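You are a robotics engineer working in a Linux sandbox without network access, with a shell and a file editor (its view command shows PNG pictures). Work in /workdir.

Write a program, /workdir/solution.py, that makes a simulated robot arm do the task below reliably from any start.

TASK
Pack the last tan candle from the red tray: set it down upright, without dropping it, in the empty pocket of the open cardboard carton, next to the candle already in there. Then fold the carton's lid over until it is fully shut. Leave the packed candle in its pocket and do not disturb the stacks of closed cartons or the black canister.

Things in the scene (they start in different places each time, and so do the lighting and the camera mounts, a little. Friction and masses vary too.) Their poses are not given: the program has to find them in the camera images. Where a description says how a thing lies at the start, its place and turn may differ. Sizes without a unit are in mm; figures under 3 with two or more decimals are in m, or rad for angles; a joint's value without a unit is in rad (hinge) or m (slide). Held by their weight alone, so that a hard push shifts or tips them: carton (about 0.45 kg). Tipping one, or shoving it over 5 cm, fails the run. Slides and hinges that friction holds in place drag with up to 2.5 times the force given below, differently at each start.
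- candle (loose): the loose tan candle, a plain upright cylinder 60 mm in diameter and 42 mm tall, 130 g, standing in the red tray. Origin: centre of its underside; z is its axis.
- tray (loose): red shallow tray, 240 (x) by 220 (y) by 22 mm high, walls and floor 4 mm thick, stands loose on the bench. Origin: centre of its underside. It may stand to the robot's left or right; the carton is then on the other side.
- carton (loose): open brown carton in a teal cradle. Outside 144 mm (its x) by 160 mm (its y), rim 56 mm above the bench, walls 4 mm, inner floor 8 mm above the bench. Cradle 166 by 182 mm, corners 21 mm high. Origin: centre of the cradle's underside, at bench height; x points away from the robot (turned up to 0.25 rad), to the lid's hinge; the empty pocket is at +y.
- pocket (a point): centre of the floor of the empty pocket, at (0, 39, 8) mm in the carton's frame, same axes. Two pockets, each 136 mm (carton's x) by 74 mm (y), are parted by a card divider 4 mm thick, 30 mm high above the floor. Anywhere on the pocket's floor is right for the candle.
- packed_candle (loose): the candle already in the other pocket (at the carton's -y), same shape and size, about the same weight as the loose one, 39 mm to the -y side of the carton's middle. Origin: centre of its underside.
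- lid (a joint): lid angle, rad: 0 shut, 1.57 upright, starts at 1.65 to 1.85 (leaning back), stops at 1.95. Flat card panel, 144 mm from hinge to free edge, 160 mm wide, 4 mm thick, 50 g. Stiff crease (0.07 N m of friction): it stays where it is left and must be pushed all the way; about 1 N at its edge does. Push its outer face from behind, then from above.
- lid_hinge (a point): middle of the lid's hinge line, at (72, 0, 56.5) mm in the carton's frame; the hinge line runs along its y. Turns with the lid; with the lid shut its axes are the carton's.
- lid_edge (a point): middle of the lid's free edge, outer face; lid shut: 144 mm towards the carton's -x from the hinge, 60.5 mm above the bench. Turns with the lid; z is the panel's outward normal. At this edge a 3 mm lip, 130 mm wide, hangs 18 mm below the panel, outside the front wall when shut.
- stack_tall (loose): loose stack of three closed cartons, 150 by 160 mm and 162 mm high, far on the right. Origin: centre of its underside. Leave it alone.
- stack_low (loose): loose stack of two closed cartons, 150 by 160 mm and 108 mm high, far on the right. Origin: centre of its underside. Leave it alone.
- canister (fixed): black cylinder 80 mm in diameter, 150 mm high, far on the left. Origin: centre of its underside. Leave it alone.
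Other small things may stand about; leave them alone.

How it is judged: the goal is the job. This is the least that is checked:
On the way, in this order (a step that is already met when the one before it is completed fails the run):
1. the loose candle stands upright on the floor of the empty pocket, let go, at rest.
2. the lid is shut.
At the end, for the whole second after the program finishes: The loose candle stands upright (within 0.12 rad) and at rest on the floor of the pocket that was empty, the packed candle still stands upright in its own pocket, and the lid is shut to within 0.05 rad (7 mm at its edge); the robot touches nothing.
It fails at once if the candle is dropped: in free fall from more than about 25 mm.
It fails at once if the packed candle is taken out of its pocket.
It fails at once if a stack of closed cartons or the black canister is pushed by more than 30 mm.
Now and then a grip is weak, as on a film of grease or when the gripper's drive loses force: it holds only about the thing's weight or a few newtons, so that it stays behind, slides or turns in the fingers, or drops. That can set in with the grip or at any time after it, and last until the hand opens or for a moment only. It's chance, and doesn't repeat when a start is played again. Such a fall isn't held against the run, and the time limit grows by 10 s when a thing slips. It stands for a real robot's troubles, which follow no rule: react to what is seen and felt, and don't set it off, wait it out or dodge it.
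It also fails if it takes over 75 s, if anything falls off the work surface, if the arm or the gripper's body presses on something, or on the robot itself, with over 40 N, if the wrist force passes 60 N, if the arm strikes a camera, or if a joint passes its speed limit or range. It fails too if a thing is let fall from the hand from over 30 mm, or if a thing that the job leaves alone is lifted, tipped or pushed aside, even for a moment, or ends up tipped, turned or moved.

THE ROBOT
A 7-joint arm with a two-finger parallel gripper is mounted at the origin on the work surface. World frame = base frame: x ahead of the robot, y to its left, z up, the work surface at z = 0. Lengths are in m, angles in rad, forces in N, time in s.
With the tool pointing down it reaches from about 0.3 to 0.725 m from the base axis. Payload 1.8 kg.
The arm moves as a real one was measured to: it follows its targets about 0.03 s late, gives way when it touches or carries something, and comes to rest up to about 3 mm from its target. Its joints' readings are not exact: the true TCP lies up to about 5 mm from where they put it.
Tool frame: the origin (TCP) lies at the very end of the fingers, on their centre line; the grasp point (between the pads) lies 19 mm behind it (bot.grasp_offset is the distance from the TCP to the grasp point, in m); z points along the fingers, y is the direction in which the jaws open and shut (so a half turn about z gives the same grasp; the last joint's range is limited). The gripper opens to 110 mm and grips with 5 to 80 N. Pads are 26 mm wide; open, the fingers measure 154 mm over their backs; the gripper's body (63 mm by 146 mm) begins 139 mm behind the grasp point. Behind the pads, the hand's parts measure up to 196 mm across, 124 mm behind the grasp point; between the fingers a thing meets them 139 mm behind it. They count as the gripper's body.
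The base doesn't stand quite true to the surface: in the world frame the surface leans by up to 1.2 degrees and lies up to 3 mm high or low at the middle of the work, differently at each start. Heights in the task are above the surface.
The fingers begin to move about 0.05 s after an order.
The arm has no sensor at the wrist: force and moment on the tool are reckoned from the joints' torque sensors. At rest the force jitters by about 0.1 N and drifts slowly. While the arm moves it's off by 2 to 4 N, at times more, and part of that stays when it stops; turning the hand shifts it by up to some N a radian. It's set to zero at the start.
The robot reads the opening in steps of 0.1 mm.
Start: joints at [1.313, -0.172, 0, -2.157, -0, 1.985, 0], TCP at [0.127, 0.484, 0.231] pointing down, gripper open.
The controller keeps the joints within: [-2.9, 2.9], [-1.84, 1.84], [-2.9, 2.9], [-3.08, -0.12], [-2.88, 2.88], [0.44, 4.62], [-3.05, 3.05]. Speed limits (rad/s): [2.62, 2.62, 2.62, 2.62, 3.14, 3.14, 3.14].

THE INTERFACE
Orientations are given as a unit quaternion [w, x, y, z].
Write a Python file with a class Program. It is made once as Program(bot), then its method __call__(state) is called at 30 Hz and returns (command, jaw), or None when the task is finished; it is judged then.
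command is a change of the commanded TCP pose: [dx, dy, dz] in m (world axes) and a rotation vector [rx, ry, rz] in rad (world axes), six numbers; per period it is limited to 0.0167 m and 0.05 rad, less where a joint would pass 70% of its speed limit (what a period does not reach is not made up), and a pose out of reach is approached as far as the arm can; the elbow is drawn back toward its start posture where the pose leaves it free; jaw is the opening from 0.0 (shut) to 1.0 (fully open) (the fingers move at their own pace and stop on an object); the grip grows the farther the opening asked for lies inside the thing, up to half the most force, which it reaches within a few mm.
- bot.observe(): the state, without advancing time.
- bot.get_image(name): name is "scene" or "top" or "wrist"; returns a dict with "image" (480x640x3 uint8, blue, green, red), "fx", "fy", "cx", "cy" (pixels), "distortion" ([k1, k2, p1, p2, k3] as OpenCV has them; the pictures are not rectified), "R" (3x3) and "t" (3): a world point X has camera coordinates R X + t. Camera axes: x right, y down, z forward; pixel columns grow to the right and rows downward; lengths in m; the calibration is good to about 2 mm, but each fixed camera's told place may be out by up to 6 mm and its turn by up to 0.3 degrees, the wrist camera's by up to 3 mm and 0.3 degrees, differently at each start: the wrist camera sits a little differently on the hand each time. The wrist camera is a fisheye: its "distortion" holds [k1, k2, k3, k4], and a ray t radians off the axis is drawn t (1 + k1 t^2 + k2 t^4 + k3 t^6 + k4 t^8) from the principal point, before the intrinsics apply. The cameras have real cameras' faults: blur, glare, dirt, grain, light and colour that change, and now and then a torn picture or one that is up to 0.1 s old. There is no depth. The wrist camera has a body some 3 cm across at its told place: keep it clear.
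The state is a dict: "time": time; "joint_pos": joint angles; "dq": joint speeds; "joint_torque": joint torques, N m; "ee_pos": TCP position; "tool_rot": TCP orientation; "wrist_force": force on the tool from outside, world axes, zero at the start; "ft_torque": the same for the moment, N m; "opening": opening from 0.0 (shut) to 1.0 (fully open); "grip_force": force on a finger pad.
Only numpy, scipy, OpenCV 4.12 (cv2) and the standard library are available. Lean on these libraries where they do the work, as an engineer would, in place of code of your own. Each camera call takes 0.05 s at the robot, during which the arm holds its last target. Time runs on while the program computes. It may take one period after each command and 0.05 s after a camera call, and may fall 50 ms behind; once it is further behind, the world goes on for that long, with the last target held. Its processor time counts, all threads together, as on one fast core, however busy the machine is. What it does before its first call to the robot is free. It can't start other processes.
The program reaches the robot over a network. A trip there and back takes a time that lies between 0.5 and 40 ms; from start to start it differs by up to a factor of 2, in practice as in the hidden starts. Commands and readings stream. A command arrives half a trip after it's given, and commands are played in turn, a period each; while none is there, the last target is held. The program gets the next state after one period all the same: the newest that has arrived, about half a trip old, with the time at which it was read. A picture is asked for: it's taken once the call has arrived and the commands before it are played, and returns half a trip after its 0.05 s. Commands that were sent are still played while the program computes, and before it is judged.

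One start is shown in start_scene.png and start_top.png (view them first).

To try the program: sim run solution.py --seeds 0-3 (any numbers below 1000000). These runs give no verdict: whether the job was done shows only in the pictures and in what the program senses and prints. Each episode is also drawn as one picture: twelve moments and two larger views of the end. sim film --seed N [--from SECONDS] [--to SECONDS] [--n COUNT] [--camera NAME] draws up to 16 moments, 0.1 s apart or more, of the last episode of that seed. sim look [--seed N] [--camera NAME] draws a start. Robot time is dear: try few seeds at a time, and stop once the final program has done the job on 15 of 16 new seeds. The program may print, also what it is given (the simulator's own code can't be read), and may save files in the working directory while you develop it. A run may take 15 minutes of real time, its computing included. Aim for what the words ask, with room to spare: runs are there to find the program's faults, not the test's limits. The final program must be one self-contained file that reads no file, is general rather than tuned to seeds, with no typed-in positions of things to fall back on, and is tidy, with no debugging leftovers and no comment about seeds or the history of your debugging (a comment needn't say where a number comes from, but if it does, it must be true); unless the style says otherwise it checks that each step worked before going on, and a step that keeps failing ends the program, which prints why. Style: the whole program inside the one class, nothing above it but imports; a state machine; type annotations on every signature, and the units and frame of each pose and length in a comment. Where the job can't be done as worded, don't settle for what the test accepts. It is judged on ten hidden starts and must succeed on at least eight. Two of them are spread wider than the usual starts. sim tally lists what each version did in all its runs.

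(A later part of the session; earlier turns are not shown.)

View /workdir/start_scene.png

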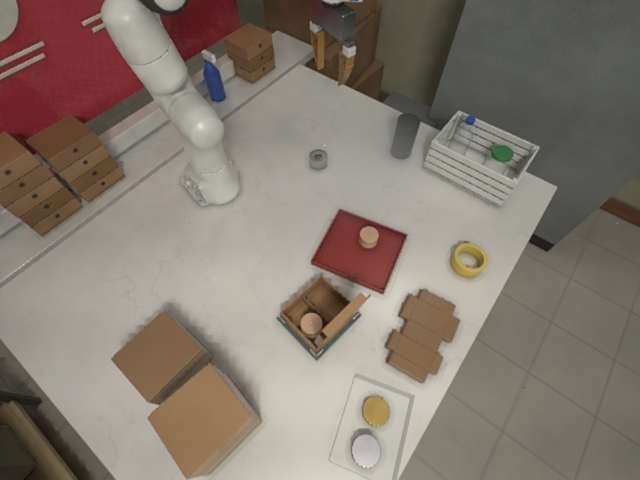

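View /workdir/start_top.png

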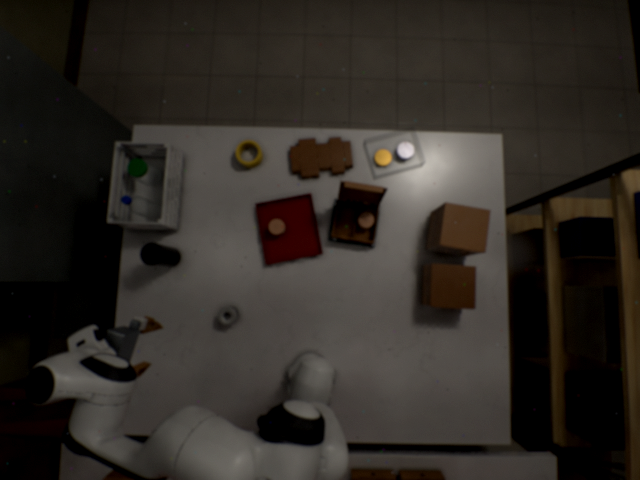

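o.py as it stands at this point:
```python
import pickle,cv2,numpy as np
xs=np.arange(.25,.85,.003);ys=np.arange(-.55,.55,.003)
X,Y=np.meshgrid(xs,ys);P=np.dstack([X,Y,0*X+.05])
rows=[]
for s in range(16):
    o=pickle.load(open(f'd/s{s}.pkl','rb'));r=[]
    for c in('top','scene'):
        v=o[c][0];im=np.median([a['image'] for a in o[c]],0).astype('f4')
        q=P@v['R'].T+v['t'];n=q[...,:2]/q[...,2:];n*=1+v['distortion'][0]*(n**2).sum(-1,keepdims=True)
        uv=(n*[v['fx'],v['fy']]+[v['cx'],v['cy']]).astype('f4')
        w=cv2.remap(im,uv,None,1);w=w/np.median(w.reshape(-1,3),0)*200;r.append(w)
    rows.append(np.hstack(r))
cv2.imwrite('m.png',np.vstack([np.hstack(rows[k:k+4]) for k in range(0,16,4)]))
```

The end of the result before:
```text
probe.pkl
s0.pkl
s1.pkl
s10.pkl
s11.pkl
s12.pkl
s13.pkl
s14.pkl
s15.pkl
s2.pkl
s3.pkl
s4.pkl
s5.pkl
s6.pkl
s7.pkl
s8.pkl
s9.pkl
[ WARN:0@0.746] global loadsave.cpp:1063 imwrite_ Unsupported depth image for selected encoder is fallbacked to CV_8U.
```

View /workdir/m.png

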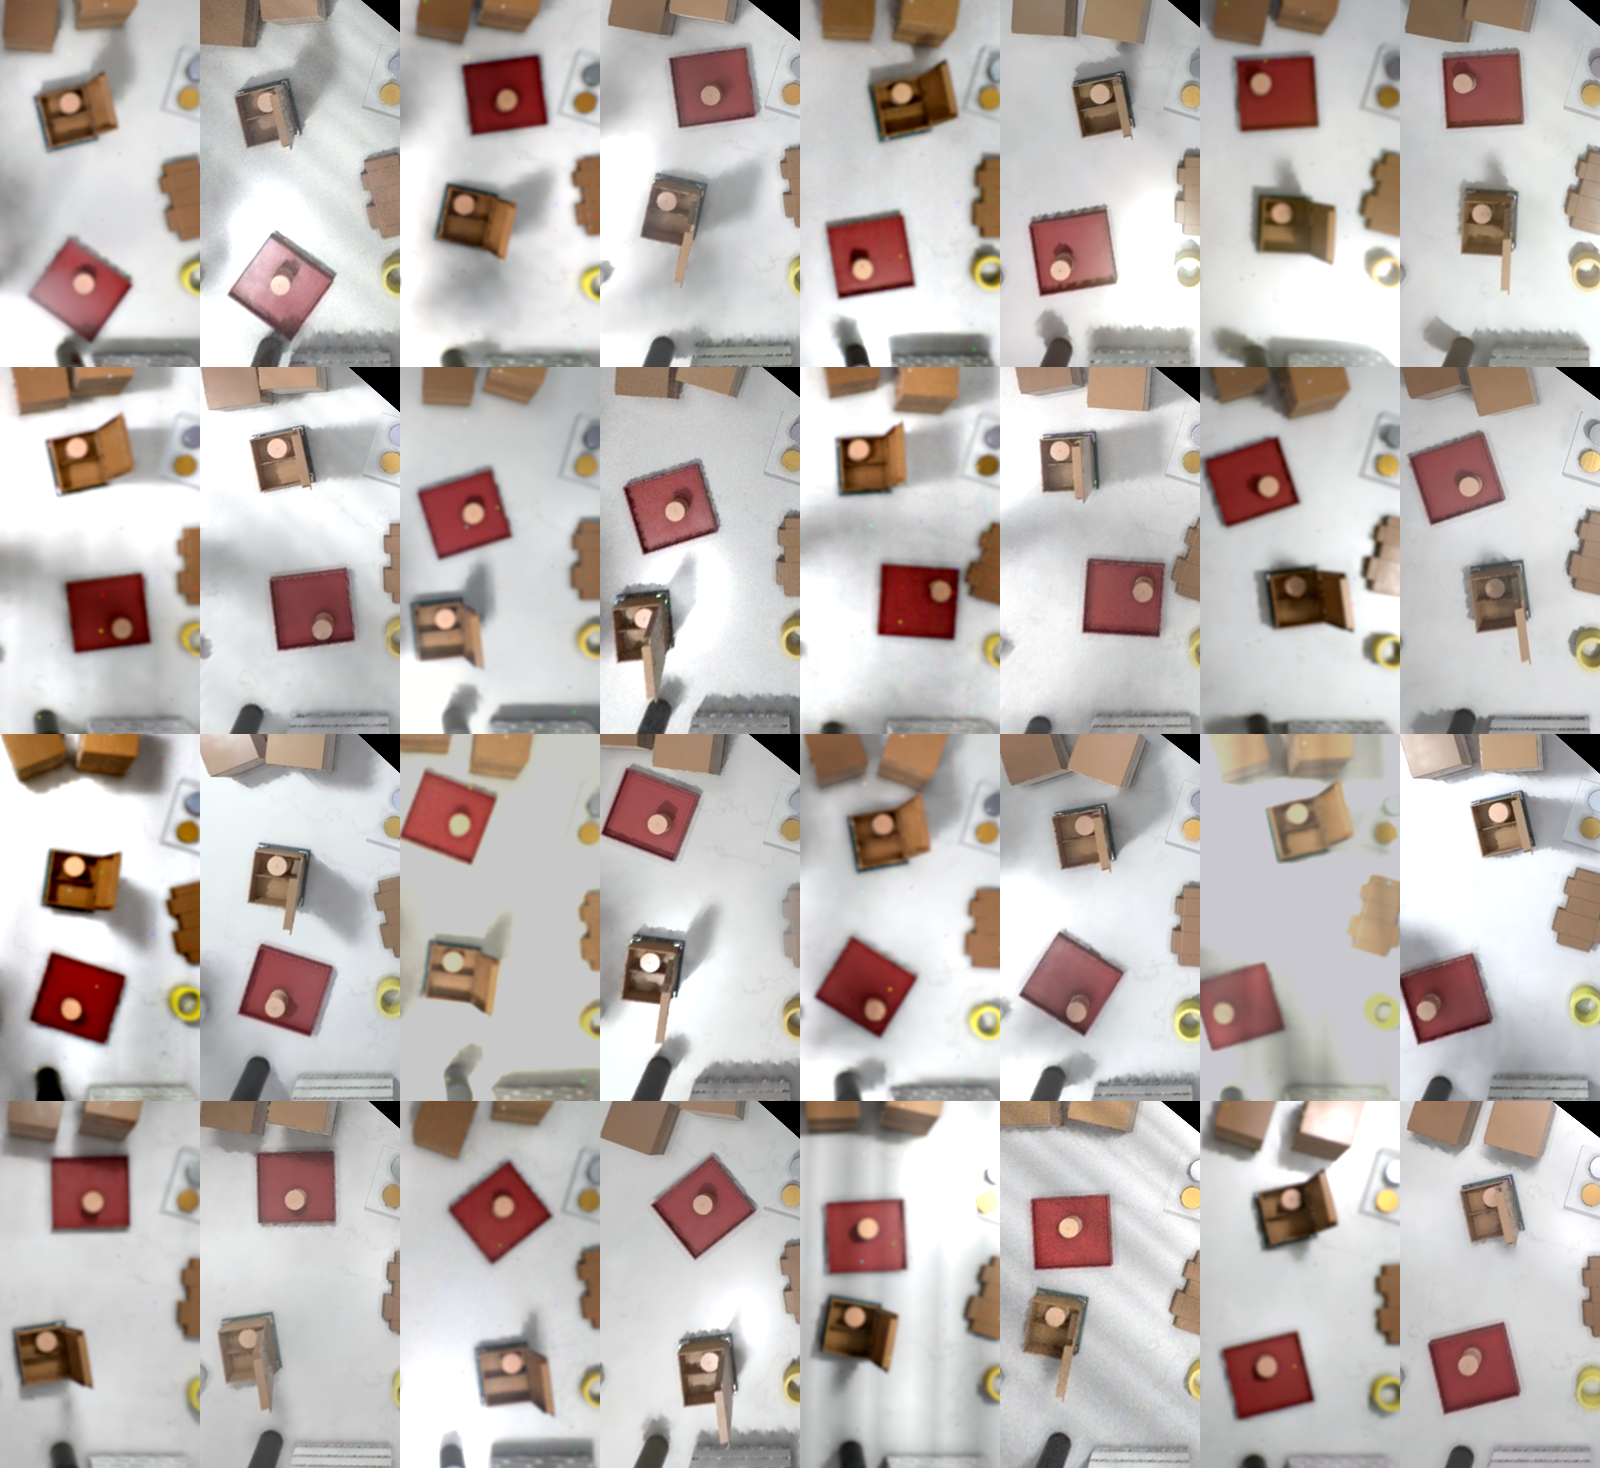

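```bash
cd /workdir; cat > kin.py <<'E'
import numpy as np
from scipy.spatial.transform import Rotation as Ro
A=[0,0,0,.0825,-.0825,0,.088];D=[.333,0,.316,0,.384,0,0];AL=np.array([0,-1,1,1,-1,1,1])*np.pi/2
q0=np.array([1.313,-.172,0,-2.157,0,1.985,0]);L=0
def fk(q):
    T=np.eye(4);F=[]
    for a,d,al,t in zip(A,D,AL,q):
        c,s,ca,sa=np.cos(t),np.sin(t),np.cos(al),np.sin(al)
        T=T@np.array([[c,-s,0,a],[s*ca,c*ca,-sa,-d*sa],[s*sa,c*sa,ca,d*ca],[0,0,0,1]]);F.append(T)
    p=T[:3,3]+L*T[:3,2]
    return p,T[:3,:3],np.array([np.r_[np.cross(f[:3,2],p-f[:3,3]),f[:3,2]] for f in F]).T
L=fk(q0)[0][2]-.231
def rot(y,l): return Ro.from_euler('ZYX',[y,-l,np.pi])
def go(q,a,b):
    for u in np.r_[np.linspace(0,1,60),np.ones(10)]:
        g=a+(np.array(b)-a)*u;p,R,J=fk(q)
        e=np.r_[g[:3]-p,(rot(*g[3:])*Ro.from_matrix(R).inv()).as_rotvec()]
        Ji=J.T@np.linalg.inv(J@J.T+1e-4*np.eye(6));q=q+Ji@e+(np.eye(7)-Ji@J)@(q0-q)*.05
    return q,np.linalg.norm(e)
if __name__=='__main__':
  print(L,fk(q0)[0]);s=np.array([.127,.484,.231,1.313,0])
  for x,y in[(.34,.1),(.34,.31),(.57,.28),(.6,.31),(.6,-.31),(.34,-.1),(.34,-.31)]:
    for w in(-.3,.3):
      q,e=go(q0,s,[x-.039*np.sin(w),y+.039,.1,w-1.57,.45]);q1,e1=go(q0,s,[x-.039*np.sin(w),y+.039,.025,w-1.57,.45])
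      p=np.array([x+.16*np.cos(w),y+.16*np.sin(w)]);b=np.clip((np.hypot(*p)-.69)/.33,0,.45)
      q2,e2=go(q0,s,[*p,.22,w,b]);print(x,y,w,q.round(2),round(e,3),q1[[3,6]].round(2),'| lid',round(b,2),q2[3].round(2),round(e2,3))
E
python3 kin.py
```

```text
0.34843588713968776 [0.1274571  0.48340856 0.231     ]
0.34 0.1 -0.3 [ 0.7  -0.04 -0.1  -2.37 -0.3   1.95  2.64] 0.0 [-2.41  2.67] | lid 0.0 -2.19 0.0
0.34 0.1 0.3 [ 0.5  -0.28  0.23 -2.66 -0.42  2.15  2.26] 0.0 [-2.69  2.43] | lid 0.0 -2.13 0.0
0.34 0.31 -0.3 [ 1.23  0.39 -0.38 -1.81 -0.04  1.76  2.73] 0.0 [-1.86  2.7 ] | lid 0.0 -1.98 0.0
0.34 0.31 0.3 [ 1.19  0.19 -0.17 -2.08 -0.32  1.95  2.46] 0.0 [-2.12  2.47] | lid 0.0 -1.78 0.0
0.57 0.28 -0.3 [ 0.88  0.99 -0.49 -0.86  0.11  1.45  2.38] 0.0 [-0.96  2.4 ] | lid 0.21 -1.35 0.0
0.57 0.28 0.3 [ 1.13  0.6  -0.51 -1.57 -0.15  1.94  2.  ] 0.0 [-1.61  2.  ] | lid 0.31 -1.46 0.0
0.6 0.31 -0.3 [ 0.77  1.17 -0.39 -0.51  0.07  1.29  2.41] 0.072 [-0.54  2.45] | lid 0.33 -1.32 0.0
0.6 0.31 0.3 [ 1.09  0.76 -0.52 -1.32 -0.07  1.84  1.96] 0.0 [-1.37  1.97] | lid 0.43 -1.47 0.0
0.6 -0.31 -0.3 [ 0.39  0.6  -0.72 -1.71 -0.08  2.16  1.66] 0.0 [-1.74  1.66] | lid 0.43 -1.45 0.0
0.6 -0.31 0.3 [ 0.4   0.29 -0.73 -2.16 -0.36  2.6   1.28] 0.0 [-2.18  1.22] | lid 0.33 -1.3 0.0
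0.34 -0.1 -0.3 [ 0.15 -0.26  0.01 -2.64 -0.47  2.11  2.33] 0.0 [-2.67  2.45] | lid 0.0 -2.13 0.0
0.34 -0.1 0.3 [-0.09 -0.65  0.3  -2.99 -0.4   2.39  1.72] 0.0 [-3.03  1.88] | lid 0.0 -2.19 0.0
0.34 -0.31 -0.3 [-0.15 -0.2  -0.25 -2.6  -0.71  2.32  1.99] 0.0 [-2.62  2.14] | lid 0.0 -1.77 0.0
0.34 -0.31 0.3 [-0.53 -0.46 -0.08 -2.92 -0.8   2.71  1.36] 0.0 [-2.99  1.07] | lid 0.0 -1.98 0.0
```

```bash
cd /workdir; cat > solution.py <<'E'
from collections.abc import Callable, Generator

import cv2
import numpy as np
from scipy.optimize import least_squares
from scipy.spatial.transform import Rotation


class Program:
    """Packs the loose candle into the carton's empty pocket, then shuts the lid.

    A state machine: each state is a generator that yields one command per period and
    returns the name of the next state. The fixed cameras find things roughly, the wrist
    camera measures them by fitting their edges, and the force on the tool ends each descent.

    Lengths are in m, angles in rad, forces in N, times in s, and all is in the world frame
    unless a comment names another.
      hand pose    [x, y, z, yaw, lean]: the TCP, the heading of the tool's x, and how far the
                   fingers are swung from straight down toward that heading
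      carton pose  [x, y, z, yaw]: the carton's origin and the heading of its x
      candle       [x, y, z]: the centre of its top face
    """

    class Failure(Exception):
        """A step cannot be completed; the message says why."""

    PERIOD = 1 / 30                          # s
    MAX_VISITS = 4                           # entries into one state before giving up

    CANDLE_RADIUS, CANDLE_HEIGHT = 0.030, 0.042   # m
    HALF_X, HALF_Y = 0.072, 0.080            # m, carton frame: outside of the walls
    RIM_Z, FLOOR_Z = 0.056, 0.008            # m, carton frame
    POCKET_Y = 0.039                         # m, carton frame: middle of the empty pocket
    HINGE = np.array([0.072, 0.0, 0.0565])   # m, carton frame
    LID_LENGTH, LID_THICKNESS = 0.144, 0.004  # m
    LID_STOP = 1.95                          # rad

    JAW_SPAN = 0.110                         # m, fully open
    PAD_HALF = 0.013                         # m, along the tool's x
    GRIP_DEPTH = 0.007                       # m, grasp point below the candle's top
    MAX_LEAN = 0.45                          # rad, takes the hand's body past the end of the lid's lip
    WRIST_BACK = 0.35                        # m, from the TCP back to the wrist along the tool's z
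    WRIST_RANGE = (0.34, 0.76)               # m, usable distance of the wrist from the base axis
    TRAVEL_Z = 0.25                          # m, TCP height that clears the open lid and all else
    CARRY_GAP = 0.025                        # m, carried candle's underside above the rim
    PUSH_RADIUS = 0.122                      # m, from the hinge to where the fingers push the lid

    # ------------------------------------------------------------------ state machine

    def __init__(self, bot: object) -> None:
        cv2.setNumThreads(1)
        self.bot = bot
        self.state = bot.observe()
        self.pose = self.measured_pose()     # commanded hand pose
        self.jaw = self.JAW_SPAN             # m, commanded opening
        self.trim = np.zeros(3)              # m, added to the commands against the arm's rest error
        self.camera_offset = np.zeros(3)     # m, tool frame: the wrist camera
        self.carton = np.zeros(4)            # carton pose
        self.candle = np.zeros(3)            # the loose candle
        self.held = np.zeros(3)              # m, tool frame: the candle in the hand
        self.tray = np.zeros((4, 2), np.float32)  # m, the tray's corners (x, y)
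        self.lean = self.MAX_LEAN            # rad, the hand's lean while it has the candle
        self.steps = self.run()

    def __call__(self, state: dict) -> tuple[np.ndarray, float] | None:
        self.state = state
        command = next(self.steps, None)
        return None if command is None else (command, self.jaw / self.JAW_SPAN)

    def run(self) -> Generator:
        states = {step.__name__: step for step in (
            self.survey, self.measure_carton, self.measure_candle, self.grasp, self.carry,
            self.set_down, self.check_packed, self.recover, self.shut_lid, self.check_lid)}
        visits = dict.fromkeys(states, 0)
        name = "survey"
        try:
            while name != "done":
                visits[name] += 1
                if visits[name] > self.MAX_VISITS:
                    raise self.Failure(f"no success in {self.MAX_VISITS} tries")
                name = yield from states[name]()
            self.report("candle packed and lid shut")
        except self.Failure as failure:
            self.report(f"stopped in {name}: {failure}")

    def report(self, text: str) -> None:
        print(f"[{self.state['time']:5.1f} s] {text}")

    # ------------------------------------------------------------------ states

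    def survey(self) -> Generator:
        """Finds the tray, the candle and the carton roughly with the fixed cameras."""
        wrist = self.bot.get_image("wrist")
        self.camera_offset = self.to_tool(-wrist["R"].T @ wrist["t"])
        if self.find_layout([self.look("top"), self.look("scene")]):
            return "measure_carton"
        self.report("the tray and the two candles were not all seen")
        yield from self.wait(0.3)
        return "survey"

    def measure_carton(self) -> Generator:
        """Finds the carton's rim from high up, then fits it in two closer views."""
        yield from self.travel(self.carton_view_pose(0.0, self.TRAVEL_Z))
        views = [self.look("wrist")]
        carton = self.fit_carton(views, self.search_carton(views[0]))
        if carton is not None:
            self.carton = carton
            for y in (-0.02, 0.05):          # m, carton frame
                yield from self.move(self.carton_view_pose(y, 0.17))
                views.append(self.look("wrist"))
            carton = self.fit_carton(views, carton)
        if carton is None:
            self.report("the carton's rim was not found")
            return "measure_carton"
        self.carton = carton
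        self.lean = self.MAX_LEAN
        while self.lean > 0.05 and self.wrist_distance(self.pocket_pose(0.0)) > self.WRIST_RANGE[1]:
            self.lean -= 0.01
        return "measure_candle"

    def measure_candle(self) -> Generator:
        """Triangulates the candle's top from two wrist views."""
        yaw = self.choose_grasp_yaw()
        views = []
        for side, go in ((-0.028, self.travel), (0.028, self.move)):   # m, along the jaw axis
            eye = self.candle + self.turn(yaw).apply([0.0, side, 0.0])
            yield from go(self.view_pose(eye, self.candle[2] + 0.05, yaw, self.lean))
            views.append(self.look("wrist"))
        guess = self.search_candle(views[-1], self.candle, 0.04)
        candle = None if guess is None else self.fit_candle(views, guess)
        if candle is None:
            self.report("the candle is not where it was expected")
            return "recover"
        self.candle = candle
        return "grasp"

    def grasp(self) -> Generator:
        """Grips the candle and lifts it to carrying height."""
        pose = self.grasp_pose(self.candle, self.pose[3])
        self.jaw = 2 * self.CANDLE_RADIUS + 0.022
        yield from self.move(self.raised(pose, 0.045), rest=0.0)
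        yield from self.move(pose, speed=0.08)
        yield from self.settle()
        yield from self.move_jaw(2 * self.CANDLE_RADIUS - 0.015, 0.5)
        self.held = self.to_tool(self.candle)
        self.held[1] = 0.0                   # the jaws centre it
        if self.gripping():
            pose[2] = max(self.carry_height(), pose[2] + 0.03)
            yield from self.move(pose, speed=0.2, rest=0.0, stop=self.lost)
        if self.lost():
            self.report("the grasp did not hold")
            return "recover"
        return "carry"

    def carry(self) -> Generator:
        """Brings the candle over the pocket, passing in front of the lid."""
        if not (yield from self.measure_held()):
            return "recover"
        over = self.pocket_pose(0.0)
        over[2] = self.pose[2]
        side = np.clip(self.to_carton(self.pose[:3])[1], -0.14, 0.14)
        gate = np.r_[self.from_carton([-0.035, side, 0.0])[:2], over[2:]]
        front = np.r_[self.from_carton([-0.035, self.POCKET_Y, 0.0])[:2], over[2:]]
        yield from self.move(gate, front, over, stop=self.lost)
        if self.lost():
            self.report("the candle slipped out on the way")
            return "recover"
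        return "set_down"

    def set_down(self) -> Generator:
        """Lines the candle up with the pocket, lowers it until it stands, and lets go."""
        if not (yield from self.measure_held()):
            return "recover"
        carton = self.fit_carton([self.look("wrist")], self.carton, height_sigma=0.0003)
        if carton is not None:
            self.carton = carton
        goal = self.pocket_pose(0.0)
        goal[:3] = self.pocket_top() - self.rotation(goal).apply(self.held)
        yield from self.move(np.r_[goal[:2], self.pose[2], goal[3:]])
        yield from self.settle()
        blocked = self.force_guard(7.0)
        if not (yield from self.move(self.raised(goal, 0.012), speed=0.08, stop=blocked)):
            yield from self.settle()
            yield from self.touch_down(0.026, 4.0)
        gap = self.state["ee_pos"][2] - goal[2]
        if self.gripping() and gap > 0.015:
            self.report(f"the candle met something {gap * 1000:.0f} mm above the pocket's floor")
            yield from self.move(np.r_[self.pose[:2], self.carry_height(), self.pose[3:]], speed=0.1)
            return "set_down"
        yield from self.move_jaw(2 * self.CANDLE_RADIUS + 0.009, 0.4)
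        yield from self.move(self.raised(self.pose, 0.06), speed=0.12, rest=0.0)
        return "check_packed"

    def check_packed(self) -> Generator:
        """Confirms that a candle stands on the floor of each pocket."""
        yield from self.back_off_lid()
        views = []
        for y in (0.055, 0.0):               # m, carton frame
            yield from self.move(self.carton_view_pose(y, 0.17))
            views.append(self.look("wrist"))
        carton = self.fit_carton(views, self.carton, height_sigma=0.001)
        if carton is not None:
            self.carton = carton
        if not self.stands_in_pocket(views, self.POCKET_Y):
            self.report("the candle does not stand in its pocket")
            return "recover"
        if not self.stands_in_pocket(views, -self.POCKET_Y):
            self.report("the packed candle is not seen standing in its pocket")
            return "check_packed"
        return "shut_lid"

    def recover(self) -> Generator:
        raise self.Failure("lost")
        yield

    def shut_lid(self) -> Generator:
        """Sweeps the shut fingers about the hinge from behind the lid, and presses it home."""
        self.jaw = 0.0
        edge = self.lid_point(self.LID_STOP, self.LID_LENGTH)
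        behind = self.from_carton(edge + [0.022 + self.PAD_HALF, 0.0, -0.020])
        overreach = np.hypot(*behind[:2]) - (self.WRIST_RANGE[1] - 0.04)
        lean = float(np.clip(overreach / self.WRIST_BACK, 0.0, self.MAX_LEAN))
        start = np.r_[behind, self.carton[3], lean]
        yield from self.travel(np.r_[start[:2], self.TRAVEL_Z - 0.02, start[3:]])
        if (yield from self.move(start, speed=0.12, stop=self.force_guard(7.0))):
            self.report("the way down behind the lid is blocked")
            return "shut_lid"
        arc = []
        for angle in np.linspace(np.pi / 2, 0.12, 20):
            tip = self.lid_point(angle, self.PUSH_RADIUS) + [self.PAD_HALF, 0.0, 0.0]
            arc.append(np.r_[self.from_carton(tip), self.carton[3], lean * angle / np.pi])
        yield from self.move(*arc, speed=0.14, stop=self.force_guard(12.0))
        yield from self.touch_down(0.03, 6.0)
        yield from self.move(self.raised(self.pose, 0.04), rest=0.0)
        return "check_lid"

    def check_lid(self) -> Generator:
        """Measures the lid's angle from two wrist views."""
        views = []
        for y in (-0.045, 0.045):            # m, carton frame
            eye = self.from_carton([-0.01, y, 0.0])
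            yield from self.move(self.view_pose(eye, self.TRAVEL_Z - 0.03, self.carton[3], 0.0))
            views.append(self.look("wrist"))
        angle = self.fit_lid(views)
        if angle is not None and angle < 0.05:
            return "done"
        self.report("the lid is not seen shut")
        return "shut_lid"

    # ------------------------------------------------------------------ the candle in the hand

    def gripping(self) -> bool:
        width = self.state["opening"] * self.JAW_SPAN
        return abs(width - 2 * self.CANDLE_RADIUS) < 0.008

    def lost(self) -> bool:
        return not self.gripping()

    def measure_held(self) -> Generator:
        """Updates where the candle sits in the hand; returns whether it is seen there."""
        yield from self.wait(0.15)
        view = self.look("wrist")
        guess = self.search_candle(view, self.from_tool(self.held), 0.012)
        top = None if guess is None else self.fit_candle([view], guess)
        if top is None or self.lost():
            self.report("the candle is no longer properly in the hand")
            return False
        self.held = self.to_tool(top)
        return True

    # ------------------------------------------------------------------ frames and poses

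    @staticmethod
    def turn(yaw: float) -> Rotation:
        return Rotation.from_rotvec([0.0, 0.0, yaw])

    @staticmethod
    def rotation(pose: np.ndarray) -> Rotation:
        return Rotation.from_euler("ZYX", [pose[3], -pose[4], np.pi])

    @staticmethod
    def raised(pose: np.ndarray, height: float) -> np.ndarray:
        return pose + [0.0, 0.0, height, 0.0, 0.0]

    def tool_rotation(self) -> Rotation:
        return Rotation.from_quat(np.roll(self.state["tool_rot"], -1))

    def measured_pose(self) -> np.ndarray:
        yaw, pitch, _ = self.tool_rotation().as_euler("ZYX")
        return np.r_[self.state["ee_pos"], yaw, -pitch]

    def to_tool(self, points: np.ndarray) -> np.ndarray:
        return self.tool_rotation().inv().apply(points - self.state["ee_pos"])

    def from_tool(self, points: np.ndarray) -> np.ndarray:
        return self.tool_rotation().apply(points) + self.state["ee_pos"]

    def to_carton(self, points: np.ndarray) -> np.ndarray:
        return self.turn(-self.carton[3]).apply(points - self.carton[:3])

    def from_carton(self, points: np.ndarray | list) -> np.ndarray:
        return self.turn(self.carton[3]).apply(points) + self.carton[:3]

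    def lid_point(self, angle: float, radius: float) -> np.ndarray:
        """The point of the lid's outer face at a radius from the hinge (m, carton frame)."""
        along = np.array([-np.cos(angle), 0.0, np.sin(angle)])
        normal = np.array([np.sin(angle), 0.0, np.cos(angle)])
        return self.HINGE + radius * along + self.LID_THICKNESS * normal

    def finger_outline(self, opening: float, side: int) -> np.ndarray:
        """Corners of one wedge-shaped finger and its holder (m, tool frame)."""
        profile = ((0.0, 0.0), (0.003, 0.0), (0.022, 0.04), (0.038, 0.08), (0.043, 0.14), (0.0, 0.14))
        return np.array([[x, side * (opening / 2 + thickness), -back]
                         for thickness, back in profile for x in (-self.PAD_HALF, self.PAD_HALF)])

    def wrist_distance(self, pose: np.ndarray) -> float:
        wrist = pose[:3] + self.rotation(pose).apply([0.0, 0.0, -self.WRIST_BACK])
        return float(np.hypot(*wrist[:2]))

    def view_pose(self, eye: np.ndarray, height: float, yaw: float, lean: float) -> np.ndarray:
        """The hand pose with the TCP at a height and the wrist camera straight above a point."""
        pose = np.array([eye[0], eye[1], height, yaw, lean])
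        pose[:2] -= self.rotation(pose).apply(self.camera_offset)[:2]
        return pose

    def carton_view_pose(self, y: float, height: float) -> np.ndarray:
        """The hand pose that looks into the carton at its y, with the fingers clear of the lid."""
        return self.view_pose(self.from_carton([-0.025, y, 0.0]), height, self.carton[3] - np.pi / 2, 0.0)

    def grasp_pose(self, top: np.ndarray, yaw: float) -> np.ndarray:
        """The hand pose that holds an upright candle whose top is at the given point."""
        pose = np.r_[top - [0.0, 0.0, self.GRIP_DEPTH], yaw, self.lean]
        pose[:3] += self.rotation(pose).apply([0.0, 0.0, self.bot.grasp_offset])
        return pose

    def pocket_top(self) -> np.ndarray:
        """Where the candle's top is to go; the less the hand leans, the further from the lid."""
        x = np.interp(self.lean, [0.35, self.MAX_LEAN], [-0.012, -0.005])   # m, carton frame
        return self.from_carton([x, self.POCKET_Y, self.FLOOR_Z + self.CANDLE_HEIGHT])

    def pocket_pose(self, height: float) -> np.ndarray:
        """The hand pose that holds the candle at a height over the pocket, jaws along the pocket."""
        return self.raised(self.grasp_pose(self.pocket_top(), self.carton[3] - np.pi / 2), height)

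    def carry_height(self) -> float:
        return float(self.pocket_pose(self.RIM_Z - self.FLOOR_Z + self.CARRY_GAP)[2])

    def choose_grasp_yaw(self) -> float:
        """The reachable heading that keeps the fingers off the tray's walls and the hand over the tray."""
        bearing = np.arctan2(self.candle[1], self.candle[0])

        def inside(points: np.ndarray) -> np.ndarray:
            return np.array([cv2.pointPolygonTest(self.tray, (x, y), True) for x, y, _ in points])

        tips = np.array([[x, y, 0.0] for x in (-0.013, 0.013) for y in (-0.046, 0.046)])     # m, tool frame
        body = np.array([[-0.032, y, z] for y in (-0.085, 0.085) for z in (-0.14, -0.19)])   # m, tool frame

        def cost(yaw: float) -> float:
            pose = self.grasp_pose(self.candle, yaw)
            rotation, reach = self.rotation(pose), self.wrist_distance(pose)
            return (20 * abs(reach - np.clip(reach, self.WRIST_RANGE[0] + 0.03, self.WRIST_RANGE[1] - 0.04))
                    + 5 * np.maximum(0.015 - abs(inside(pose[:3] + rotation.apply(tips))), 0).max()
                    + np.maximum(-0.02 - inside(pose[:3] + rotation.apply(body)), 0).max()
                    + 0.01 * abs(yaw - self.carton[3] + np.pi / 2))

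        return float(min(bearing + np.linspace(-2.2, 2.2, 23), key=cost))

    # ------------------------------------------------------------------ motion

    def step_to(self, pose: np.ndarray) -> np.ndarray:
        """The command that takes the commanded hand pose to a nearby one."""
        spin = (self.rotation(pose) * self.rotation(self.pose).inv()).as_rotvec()
        command = np.r_[pose[:3] - self.pose[:3], spin]
        self.pose = pose.copy()
        return command

    def wait(self, duration: float) -> Generator:
        for _ in range(round(duration / self.PERIOD)):
            yield np.zeros(6)

    def move(self, *poses: np.ndarray, speed: float = 0.35, rest: float = 0.2,
             stop: Callable[[], bool] | None = None) -> Generator:
        """Moves smoothly through hand poses at up to a speed (m/s); returns whether stop() cut it short."""
        path = np.array([self.pose, *poses])
        legs = np.diff(path, axis=0)
        spin_speed = 1.2                     # rad/s
        times = np.maximum(np.linalg.norm(legs[:, :3], axis=1) / speed,
                           np.linalg.norm(legs[:, 3:], axis=1) / spin_speed)
        times = np.r_[0.0, np.cumsum(times + 1e-6)]
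        window = np.hanning(12)
        ticks = np.arange(1 - len(window), np.ceil(times[-1] / self.PERIOD) + len(window)) * self.PERIOD
        samples = [np.convolve(np.interp(ticks, times, axis), window / window.sum(), "valid") for axis in path.T]
        for pose in np.transpose(samples)[2:-1]:
            if stop is not None and stop():
                return True
            yield self.step_to(pose)
        yield from self.wait(rest)
        return False

    def travel(self, pose: np.ndarray) -> Generator:
        """Goes to a hand pose over the top of everything, and checks that it got there."""
        for _ in range(2):
            up = np.r_[self.pose[:2], self.TRAVEL_Z, self.pose[3:]]
            yield from self.move(up, np.r_[pose[:2], self.TRAVEL_Z, pose[3:]], pose)
            reached = self.measured_pose()
            reached[3] = np.unwrap([pose[3], reached[3]])[1]
            if np.linalg.norm(reached[:3] - pose[:3]) < 0.008 and np.abs(reached[3:] - pose[3:]).max() < 0.025:
                return
            self.pose = reached
        raise self.Failure("the arm cannot reach its target")

    def settle(self) -> Generator:
        """Trims away the small distance by which the arm rests off its target."""
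        for _ in range(8):
            error = self.pose[:3] - self.state["ee_pos"]
            if np.linalg.norm(error) < 0.0004:
                return
            yield np.r_[np.clip(0.2 * error, -0.0005, 0.0005), np.zeros(3)]

    def back_off_lid(self) -> Generator:
        """Draws the hand away from the open lid, so that it can rise."""
        x, y, z = self.to_carton(self.pose[:3])
        yield from self.move(np.r_[self.from_carton([min(x, -0.04), y, z]), self.pose[3:]], rest=0.0)

    def move_jaw(self, opening: float, duration: float) -> Generator:
        for self.jaw in np.linspace(self.jaw, opening, round(duration / self.PERIOD)):
            yield np.zeros(6)
        yield from self.wait(0.2)

    def force_guard(self, limit: float) -> Callable[[], bool]:
        """A test of whether the upward force on the tool has grown by a limit since now."""
        base = self.state["wrist_force"][2]
        return lambda: self.state["wrist_force"][2] - base > limit

    def touch_down(self, depth: float, force: float) -> Generator:
        """Creeps down by at most a depth until a force is met; returns whether it was."""
        return (yield from self.move(self.raised(self.pose, -depth), speed=0.015, rest=0.0,
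                                     stop=self.force_guard(force)))

    # ------------------------------------------------------------------ pictures

    def look(self, camera: str) -> dict:
        """A view: the median of three pictures, scaled so that the bench is white (1, 1, 1)."""
        shots = [self.bot.get_image(camera) for _ in range(3)]
        a, b, c = (shot["image"] for shot in shots)
        image = np.maximum(np.minimum(a, b), np.minimum(np.maximum(a, b), c))
        view = dict(shots[-1], image=image, fisheye=camera == "wrist")
        view["clear"] = np.ones(image.shape[:2], np.uint8)   # 0 where a finger is in the way
        if view["fisheye"]:
            for side in (-1, 1):
                finger = self.from_tool(self.finger_outline(self.state["opening"] * self.JAW_SPAN, side))
                hull = cv2.convexHull(self.project(view, finger).astype(np.int32))
                cv2.fillConvexPoly(view["clear"], hull, 0)
                cv2.polylines(view["clear"], [hull], True, 0, 14)
        return self.balanced(view)

    @staticmethod
    def balanced(view: dict) -> dict:
        pixels = view["image"][40:-40:8, 40:-40:8].reshape(-1, 3)
        whiteness = pixels.min(axis=1)
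        low, high = np.percentile(whiteness, [70, 90])
        white = np.median(pixels[(whiteness >= low) & (whiteness <= high)], axis=0)
        return dict(view, image=view["image"] / np.maximum(white, 1).astype(np.float32))

    @staticmethod
    def project(view: dict, points: np.ndarray) -> np.ndarray:
        """Pixels of world points in a wrist view."""
        rays = points.reshape(-1, 3) @ view["R"].T + view["t"]
        flat = rays[None, :, :2] / np.maximum(rays[None, :, 2:], 1e-3)
        pixels = cv2.fisheye.distortPoints(flat, Program.intrinsics(view), np.asarray(view["distortion"]))
        return pixels.reshape(*points.shape[:-1], 2)

    @staticmethod
    def intrinsics(view: dict) -> np.ndarray:
        return np.array([[view["fx"], 0.0, view["cx"]], [0.0, view["fy"], view["cy"]], [0.0, 0.0, 1.0]])

    def plan_view(self, view: dict, centre: np.ndarray, half: tuple[float, float],
                  cell: float) -> tuple[np.ndarray, np.ndarray]:
        """A view redrawn on the level plane through a point: the picture and each cell's world point."""
        xs, ys = (cell * np.arange(-round(h / cell), round(h / cell) + 1) for h in half)
        grid = np.stack(np.meshgrid(xs, ys, [0.0]), axis=-1)[:, :, 0] + centre
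        to_rays = np.c_[view["R"][:, :2] * cell, view["R"] @ grid[0, 0] + view["t"]]
        lens = cv2.fisheye if view["fisheye"] else cv2
        maps = lens.initUndistortRectifyMap(self.intrinsics(view), np.asarray(view["distortion"]),
                                            np.linalg.inv(to_rays), np.eye(3), (len(xs), len(ys)), cv2.CV_32FC1)
        image = cv2.remap(view["image"], *maps, cv2.INTER_LINEAR, borderMode=cv2.BORDER_REPLICATE)
        return cv2.GaussianBlur(image, (0, 0), 0.8), grid

    @staticmethod
    def warmth(image: np.ndarray) -> np.ndarray:
        """Positive for card and wax, about zero for the bench, negative for the cradle."""
        return (image[..., 2] - image[..., 0]) / (image[..., 2] + image[..., 0] + 0.1)

    @staticmethod
    def redness(image: np.ndarray) -> np.ndarray:
        return (image[..., 2] - 2 * image[..., 1] + image[..., 0]) / (image.sum(axis=-1) + 0.15)

    @staticmethod
    def ring(inner: float, outer: float, cell: float) -> tuple[np.ndarray, np.ndarray]:
        """An averaging kernel between two radii, and the bearing of each of its cells."""
        count = int(outer / cell) + 1
        y, x = np.mgrid[-count:count + 1, -count:count + 1] * cell
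        kernel = (np.hypot(x, y) >= inner) & (np.hypot(x, y) <= outer)
        return kernel / kernel.sum(), np.arctan2(y, x)

    def disc_score(self, image: np.ndarray, cell: float) -> np.ndarray:
        """For each cell of a plan view, how fully (up to 1) a candle-sized round edge surrounds it."""
        gx, gy = (cv2.Sobel(image, cv2.CV_32F, *order, scale=1 / 8) for order in ((1, 0), (0, 1)))
        xx, yy, xy = (gx * gx).sum(axis=2), (gy * gy).sum(axis=2), (gx * gy).sum(axis=2)
        energy = xx + yy + 0.03 ** 2
        kernel, bearing = self.ring(self.CANDLE_RADIUS - 0.7 * cell, self.CANDLE_RADIUS + 0.7 * cell, cell)
        return (cv2.filter2D((xx - yy) / energy, -1, kernel * np.cos(2 * bearing))
                + cv2.filter2D(2 * xy / energy, -1, kernel * np.sin(2 * bearing)))

    # ------------------------------------------------------------------ rough searches

    def find_layout(self, views: list[dict]) -> bool:
        """Sets the tray, the candle and the carton from the fixed views; returns whether all were seen."""
        cell = 0.003                                                  # m
        centre = np.array([0.5, 0.0, self.CANDLE_HEIGHT + 0.005])     # m: mid-reach, at the candles' tops
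        plans = [self.plan_view(view, centre, (0.33, 0.55), cell) for view in views]
        images, grid = [plan[0] for plan in plans], plans[0][1]

        redness = np.mean([self.redness(image) for image in images], axis=0)
        red = (redness > max(0.05, 0.4 * cv2.blur(redness, (25, 25)).max())).astype(np.uint8)
        red = cv2.morphologyEx(red, cv2.MORPH_OPEN, np.ones((3, 3)))
        contours = cv2.findContours(red, cv2.RETR_EXTERNAL, cv2.CHAIN_APPROX_SIMPLE)[0]
        if not contours:
            return False
        corners = cv2.boxPoints(cv2.minAreaRect(max(contours, key=cv2.contourArea)))
        in_tray = cv2.fillConvexPoly(np.zeros_like(red), corners.astype(np.int32), 1) > 0
        self.tray = (grid[0, 0, :2] + corners * cell).astype(np.float32)

        # The cameras may disagree by a centimetre, so each one's peaks are widened before they are added.
        discs = np.mean([cv2.dilate(self.disc_score(image, cell), np.ones((5, 5))) for image in images], axis=0)
        discs = cv2.GaussianBlur(discs, (0, 0), 1.0)
        card = np.mean([np.clip(self.warmth(image) / 0.1, 0, 1) for image in images], axis=0) * ~in_tray
        loose, packed = discs * in_tray, discs * cv2.filter2D(card, -1, self.ring(0.034, 0.055, cell)[0])
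        self.candle = grid.reshape(-1, 3)[loose.argmax()]
        x, y, _ = grid.reshape(-1, 3)[packed.argmax()]
        self.carton = np.array([x, y + self.POCKET_Y, 0.0, 0.0])
        return loose.max() > 0.35 and packed.max() > 0.2

    def search_carton(self, view: dict) -> np.ndarray:
        """The carton pose near the rough one at which card ends along the front and side walls."""
        cell = 0.002                         # m
        image, grid = self.plan_view(view, self.from_carton([0.0, 0.0, self.RIM_Z]), (0.18, 0.18), cell)
        card = np.clip(self.warmth(image) / 0.15, 0, 1)
        points, normals = self.rim_edges()
        near = np.linalg.norm(grid[..., :2] - self.carton[:2], axis=-1) < 0.06
        best, best_score = self.carton, -np.inf
        for yaw in np.arange(-0.48, 0.49, 0.04):
            kernel = np.zeros((121, 121), np.float32)
            for offset in (-0.005, -0.003, -0.001, 0.001, 0.003, 0.005):   # m, outward
                spots = np.rint(self.turn(yaw).apply(points + offset * normals) / cell).astype(int) + 60
                np.add.at(kernel, (spots[:, 1], spots[:, 0]), -np.sign(offset))
            score = cv2.filter2D(card, -1, kernel)[near]
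            if score.max() > best_score:
                best, best_score = np.r_[grid[near][score.argmax(), :2], self.carton[2], yaw], score.max()
        return best

    def search_candle(self, view: dict, centre: np.ndarray, radius: float) -> np.ndarray | None:
        """The most candle-like disc within a radius of a point, at that point's height."""
        cell = 0.0015                        # m
        image, grid = self.plan_view(view, centre, (radius + 0.04, radius + 0.04), cell)
        near = np.linalg.norm(grid - centre, axis=-1) <= radius
        score = self.disc_score(image, cell)[near]
        return grid[near][score.argmax()] if score.max() > 0.25 else None

    # ------------------------------------------------------------------ edge fitting

    def rim_edges(self) -> tuple[np.ndarray, np.ndarray]:
        """Points and outward normals along the outside of the front and side rims (m, carton frame)."""
        along = np.linspace(-0.9, 0.9, 30)
        rows = [[-self.HALF_X, s * self.HALF_Y, self.RIM_Z, -1, 0, 0] for s in along]
        rows += [[s * self.HALF_X, side * self.HALF_Y, self.RIM_Z, 0, side, 0] for side in (-1, 1) for s in along]
        return np.array(rows)[:, :3], np.array(rows)[:, 3:]

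    @staticmethod
    def card_edge(slope: np.ndarray) -> np.ndarray:
        """Edge strength of colour slopes that lead from brown to grey or teal."""
        return slope[..., 0] - slope[..., 2]

    @staticmethod
    def any_edge(slope: np.ndarray) -> np.ndarray:
        return np.linalg.norm(slope, axis=-1)

    def find_edges(self, view: dict, points: np.ndarray, normals: np.ndarray, reach: float,
                   strength: Callable) -> tuple[np.ndarray, np.ndarray, int]:
        """Searches along each normal: the indices that have an edge, its world points, and how many were in sight."""
        step = 0.0002                        # m
        offsets = np.arange(-reach, reach + step / 2, step)
        pixels = self.project(view, points[:, None] + offsets[:, None] * normals[:, None]).astype(np.float32)
        in_sight = cv2.remap(view["clear"], pixels, None, cv2.INTER_NEAREST).all(axis=1)
        slope = np.gradient(cv2.remap(view["image"], pixels, None, cv2.INTER_CUBIC), axis=1)
        response = strength(cv2.GaussianBlur(slope, (21, 1), 3.5, borderType=cv2.BORDER_REPLICATE))
        peak = response.argmax(axis=1)
        found = np.flatnonzero(in_sight & (peak > 0) & (peak < len(offsets) - 1) & (response.max(axis=1) > 0.001))
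        return found, points[found] + offsets[peak[found], None] * normals[found], int(in_sight.sum())

    def fit_edges(self, views: list[dict], model: Callable, guess: np.ndarray, sigma: list[float],
                  strength: Callable) -> np.ndarray | None:
        """The parameters that put a model's outline on the views' edges, or None if too little of it fits.

        model(parameters) gives world points and level outward normals; sigma says how far
        each parameter is expected to be from its guess.
        """
        noise = 0.0005                       # m, of one edge point
        eyes = [-view["R"].T @ view["t"] for view in views]

        def misses(parameters: np.ndarray, edges: list) -> np.ndarray:
            points, normals = model(parameters)
            parts = []
            for eye, (index, seen, _) in zip(eyes, edges):
                hit = eye + (seen - eye) * ((points[index, 2] - eye[2]) / (seen[:, 2] - eye[2]))[:, None]
                parts.append(((hit - points[index]) * normals[index]).sum(axis=1))
            return np.concatenate(parts)

        def residuals(parameters: np.ndarray, edges: list) -> np.ndarray:
            miss = misses(parameters, edges) / noise
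            return np.r_[np.sign(miss) * np.sqrt(np.log1p(miss ** 2)), (parameters - guess) / sigma]

        fit = guess
        for reach in (0.006, 0.004, 0.0025):     # m
            edges = [self.find_edges(view, *model(fit), reach, strength) for view in views]
            fit = least_squares(residuals, fit, args=(edges,), x_scale=sigma, ftol=1e-4, max_nfev=15).x
        matched = np.count_nonzero(np.abs(misses(fit, edges)) < 2.5 * noise)
        return fit if matched >= max(25, 0.55 * sum(edge[2] for edge in edges)) else None

    def fit_carton(self, views: list[dict], guess: np.ndarray, height_sigma: float = 0.01) -> np.ndarray | None:
        """The carton pose. A last parameter takes up the swelling of outlines by blur."""
        points, normals = self.rim_edges()

        def model(p: np.ndarray) -> tuple[np.ndarray, np.ndarray]:
            turn = self.turn(p[3])
            return turn.apply(points + p[4] * normals) + p[:3], turn.apply(normals)

        fit = self.fit_edges(views, model, np.r_[guess, 0.0], [0.01, 0.01, height_sigma, 0.1, 0.0001], self.card_edge)
        return None if fit is None else fit[:4]

    def fit_candle(self, views: list[dict], guess: np.ndarray) -> np.ndarray | None:
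        """The centre of an upright candle's top. A last parameter takes up the swelling by blur."""
        bearings = np.linspace(0, 2 * np.pi, 72, endpoint=False)
        normals = np.c_[np.cos(bearings), np.sin(bearings), np.zeros_like(bearings)]

        def model(p: np.ndarray) -> tuple[np.ndarray, np.ndarray]:
            return p[:3] + (self.CANDLE_RADIUS + p[3]) * normals, normals

        fit = self.fit_edges(views, model, np.r_[guess, 0.0], [0.01, 0.01, 0.02, 0.00005], self.any_edge)
        return None if fit is None else fit[:3]

    def fit_lid(self, views: list[dict]) -> float | None:
        """The angle of a lid that is shut or nearly so."""
        points, normals = self.rim_edges()
        panel = points + [0.0, 0.0, self.HINGE[2] + self.LID_THICKNESS - self.RIM_Z] - self.HINGE

        def model(p: np.ndarray) -> tuple[np.ndarray, np.ndarray]:
            turn = self.turn(p[2])
            outline = Rotation.from_rotvec([0.0, p[3], 0.0]).apply(panel) + self.HINGE
            return turn.apply(outline) + [p[0], p[1], self.carton[2]], turn.apply(normals)

        guess = np.r_[self.carton[[0, 1, 3]], 0.0]
        fit = self.fit_edges(views, model, guess, [0.01, 0.01, 0.1, 0.1], self.card_edge)
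        return None if fit is None else float(fit[3])

    def stands_in_pocket(self, views: list[dict], pocket_y: float) -> bool:
        """Whether a candle's top lies level at standing height in the pocket at a y (m, carton frame)."""
        expected = np.array([0.0, pocket_y, self.FLOOR_Z + self.CANDLE_HEIGHT])   # m, carton frame
        guess = self.search_candle(views[-1], self.from_carton(expected), 0.04)
        top = None if guess is None else self.fit_candle(views, guess)
        return top is not None and bool(np.all(np.abs(self.to_carton(top) - expected) < [0.042, 0.011, 0.009]))
E
cat > devtail.py <<'E'

import pickle,time
np.set_printoptions(precision=4,suppress=True,linewidth=200)
Base=Program
class Program(Base):
    def __init__(s,bot):
        s.views=[];s.log=[];s.fits=[];s.tag=None
        Base.__init__(s,bot)
    def __call__(s,st):
        r=Base.__call__(s,st)
        s.log.append(np.r_[st['time'],st['ee_pos'],s.pose,st['wrist_force'],st['opening']*110,st['grip_force'],st['joint_pos']])
        if r is None:
            L=np.array(s.log);print('qmin',L[:,14:].min(0).round(2),'qmax',L[:,14:].max(0).round(2))
            print('TAG',s.tag);pickle.dump(dict(views=s.views,log=L,fits=s.fits),open('d/run_%d.pkl'%s.tag,'wb'))
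        return r
    def balanced(s,v):
        if s.tag is None: s.tag=int(abs(v['t'][0])*1e7)
        v['id']=len(s.views);v['st']=s.state;s.views.append(v);return Base.balanced(v)
    def fit_edges(s,views,model,guess,*a,**k):
        r=Base.fit_edges(s,views,model,guess,*a,**k)
        n=model.__qualname__.split('.')[1]
        s.fits.append((n,[v['id'] for v in views],guess,r,model(guess if r is None else r)[0],s.carton.copy()))
        s.report(f"{n} {[v['id'] for v in views]} {r} d={None if r is None else (r-guess)[:3]*1000}");return r
    def measure_held(s,*a):
        h=s.held.copy();r=yield from Base.measure_held(s,*a);s.report(f"held {h*1000} -> {s.held*1000} open {s.state['opening']*110:.1f} F {s.state['grip_force']:.1f} yaw {s.pose[3]:.2f} lean {s.lean:.2f}");return r
    def touch_down(s,d,f):
        z=s.state['ee_pos'][2];r=yield from Base.touch_down(s,d,f)
        s.report(f"touch {r} after {(z-s.state['ee_pos'][2])*1000:.1f} tcp in carton {s.to_carton(s.state['ee_pos'])*1000}");return r
E
cat > go.sh <<'E'
cat solution.py devtail.py $2 > dev.py; sim run dev.py --seeds $1 > g.log; cat g.log; cat g.log >> all.log
python3 - <<'F'
import re,os
for b in re.split(r'(?m)^(?=seed \d+:)',open('g.log').read()):
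    m=re.match(r'seed (\d+):.*TAG (\d+)',b,re.S)
    if m: os.rename(f'd/run_{m[2]}.pkl',f'd/r{m[1]}.pkl')
F
E
cat > show.py <<'E'
import sys,pickle,cv2,numpy as np
from solution import Program as P
o=pickle.load(open(f'd/r{sys.argv[1]}.pkl','rb'));I={v['id']:v['image'].copy() for v in o['views'] if v['fisheye']}
for n,ids,g,r,pts,c in o['fits']:
    for i in ids:
        for u in P.project(o['views'][i],pts): cv2.circle(I[i],tuple(np.rint(u).astype(int)),1,(0,0,255) if r is None else (0,255,0),-1)
for i in I:
    cv2.putText(I[i],f"{i} t={o['views'][i]['st']['time']:.1f}",(5,25),0,.8,(255,0,0),2);cv2.drawContours(I[i],cv2.findContours(1-o['views'][i]['clear'],0,2)[0],-1,(255,255,0))
L=list(I.values()) if len(sys.argv)<3 else [I[int(i)] for i in sys.argv[2:]]
w=4 if len(L)>9 else 3
L+=[L[0]*0]*(-len(L)%w);m=np.vstack([np.hstack(L[k:k+w]) for k in range(0,len(L),w)])
cv2.imwrite('m.png',cv2.resize(m,None,fx=3/w,fy=3/w,interpolation=cv2.INTER_AREA))
E
cat > t1.py <<'E'
import pickle,numpy as np,time
src=open('solution.py').read().replace("        return loose.max() >","        far=np.linalg.norm(grid[...,:2]-[x,y],axis=-1)>.1;print('%.2f %.2f | %.2f %.2f'%(loose.max(),loose[np.linalg.norm(grid-self.candle,axis=-1)>.03].max(),packed.max(),packed[far].max()),end=' ')\n        return loose.max() >")
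exec(src)
for s in range(16):
    o=pickle.load(open(f'd/s{s}.pkl','rb'));p=Program.__new__(Program)
    V=[p.balanced(dict(o[c][0],fisheye=False,image=np.median([a['image'] for a in o[c]],0).astype('u1'))) for c in('top','scene')]
    t=time.time();print(s,p.find_layout(V),p.candle.round(3),p.carton.round(3),np.linalg.norm(np.diff(p.tray,axis=0),axis=1)[:2].round(3),round(cv2.pointPolygonTest(p.tray,tuple(p.candle[:2]),True),3),round(time.time()-t,2))
E
python3 t1.py
```

```text
0.93 0.37 | 0.77 0.21 0 True [0.494 0.306 0.047] [ 0.452 -0.201  0.     0.   ] [0.219 0.233] 0.097 0.04
0.93 0.26 | 0.86 0.21 1 True [ 0.575 -0.258  0.047] [0.446 0.099 0.    0.   ] [0.229 0.208] 0.09 0.03
0.96 0.38 | 0.93 0.36 2 True [0.431 0.261 0.047] [ 0.551 -0.228  0.     0.   ] [0.23  0.217] 0.069 0.04
0.95 0.38 | 0.96 0.36 3 True [ 0.434 -0.3    0.047] [0.494 0.132 0.    0.   ] [0.233 0.21 ] 0.069 0.03
0.95 0.35 | 0.94 0.23 4 True [0.614 0.237 0.047] [ 0.482 -0.264  0.     0.   ] [0.234 0.21 ] 0.049 0.03
0.97 0.35 | 0.84 0.28 5 True [ 0.47  -0.114  0.047] [0.383 0.246 0.    0.   ] [0.235 0.213] 0.097 0.03
0.93 0.29 | 0.91 0.20 6 True [0.674 0.126 0.047] [ 0.428 -0.255  0.     0.   ] [0.21 0.23] 0.049 0.03
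0.96 0.32 | 0.92 0.44 7 True [ 0.455 -0.192  0.047] [0.533 0.153 0.    0.   ] [0.231 0.21 ] 0.072 0.03
0.94 0.26 | 0.95 0.53 8 True [0.467 0.273 0.047] [ 0.476 -0.111  0.     0.   ] [0.213 0.233] 0.071 0.03
0.96 0.35 | 0.93 0.24 9 True [ 0.422 -0.279  0.047] [0.401 0.174 0.    0.   ] [0.215 0.232] 0.082 0.03
0.94 0.32 | 0.90 0.48 10 True [0.476 0.282 0.047] [ 0.5   -0.234  0.     0.   ] [0.216 0.233] 0.056 0.04
0.94 0.31 | 0.89 0.43 11 True [0.323 0.285 0.047] [ 0.545 -0.27   0.     0.   ] [0.246 0.216] 0.064 0.03
0.96 0.32 | 0.85 0.22 12 True [ 0.53  -0.252  0.047] [0.392 0.207 0.    0.   ] [0.235 0.216] 0.077 0.03
0.97 0.30 | 0.88 0.20 13 True [ 0.557 -0.237  0.047] [0.581 0.276 0.    0.   ] [0.237 0.211] 0.097 0.03
0.97 0.30 | 0.95 0.24 14 True [ 0.455 -0.168  0.047] [0.413 0.141 0.    0.   ] [0.24  0.216] 0.091 0.04
0.95 0.28 | 0.68 0.44 15 True [0.452 0.243 0.047] [ 0.527 -0.216  0.     0.   ] [0.239 0.218] 0.084 0.04
```

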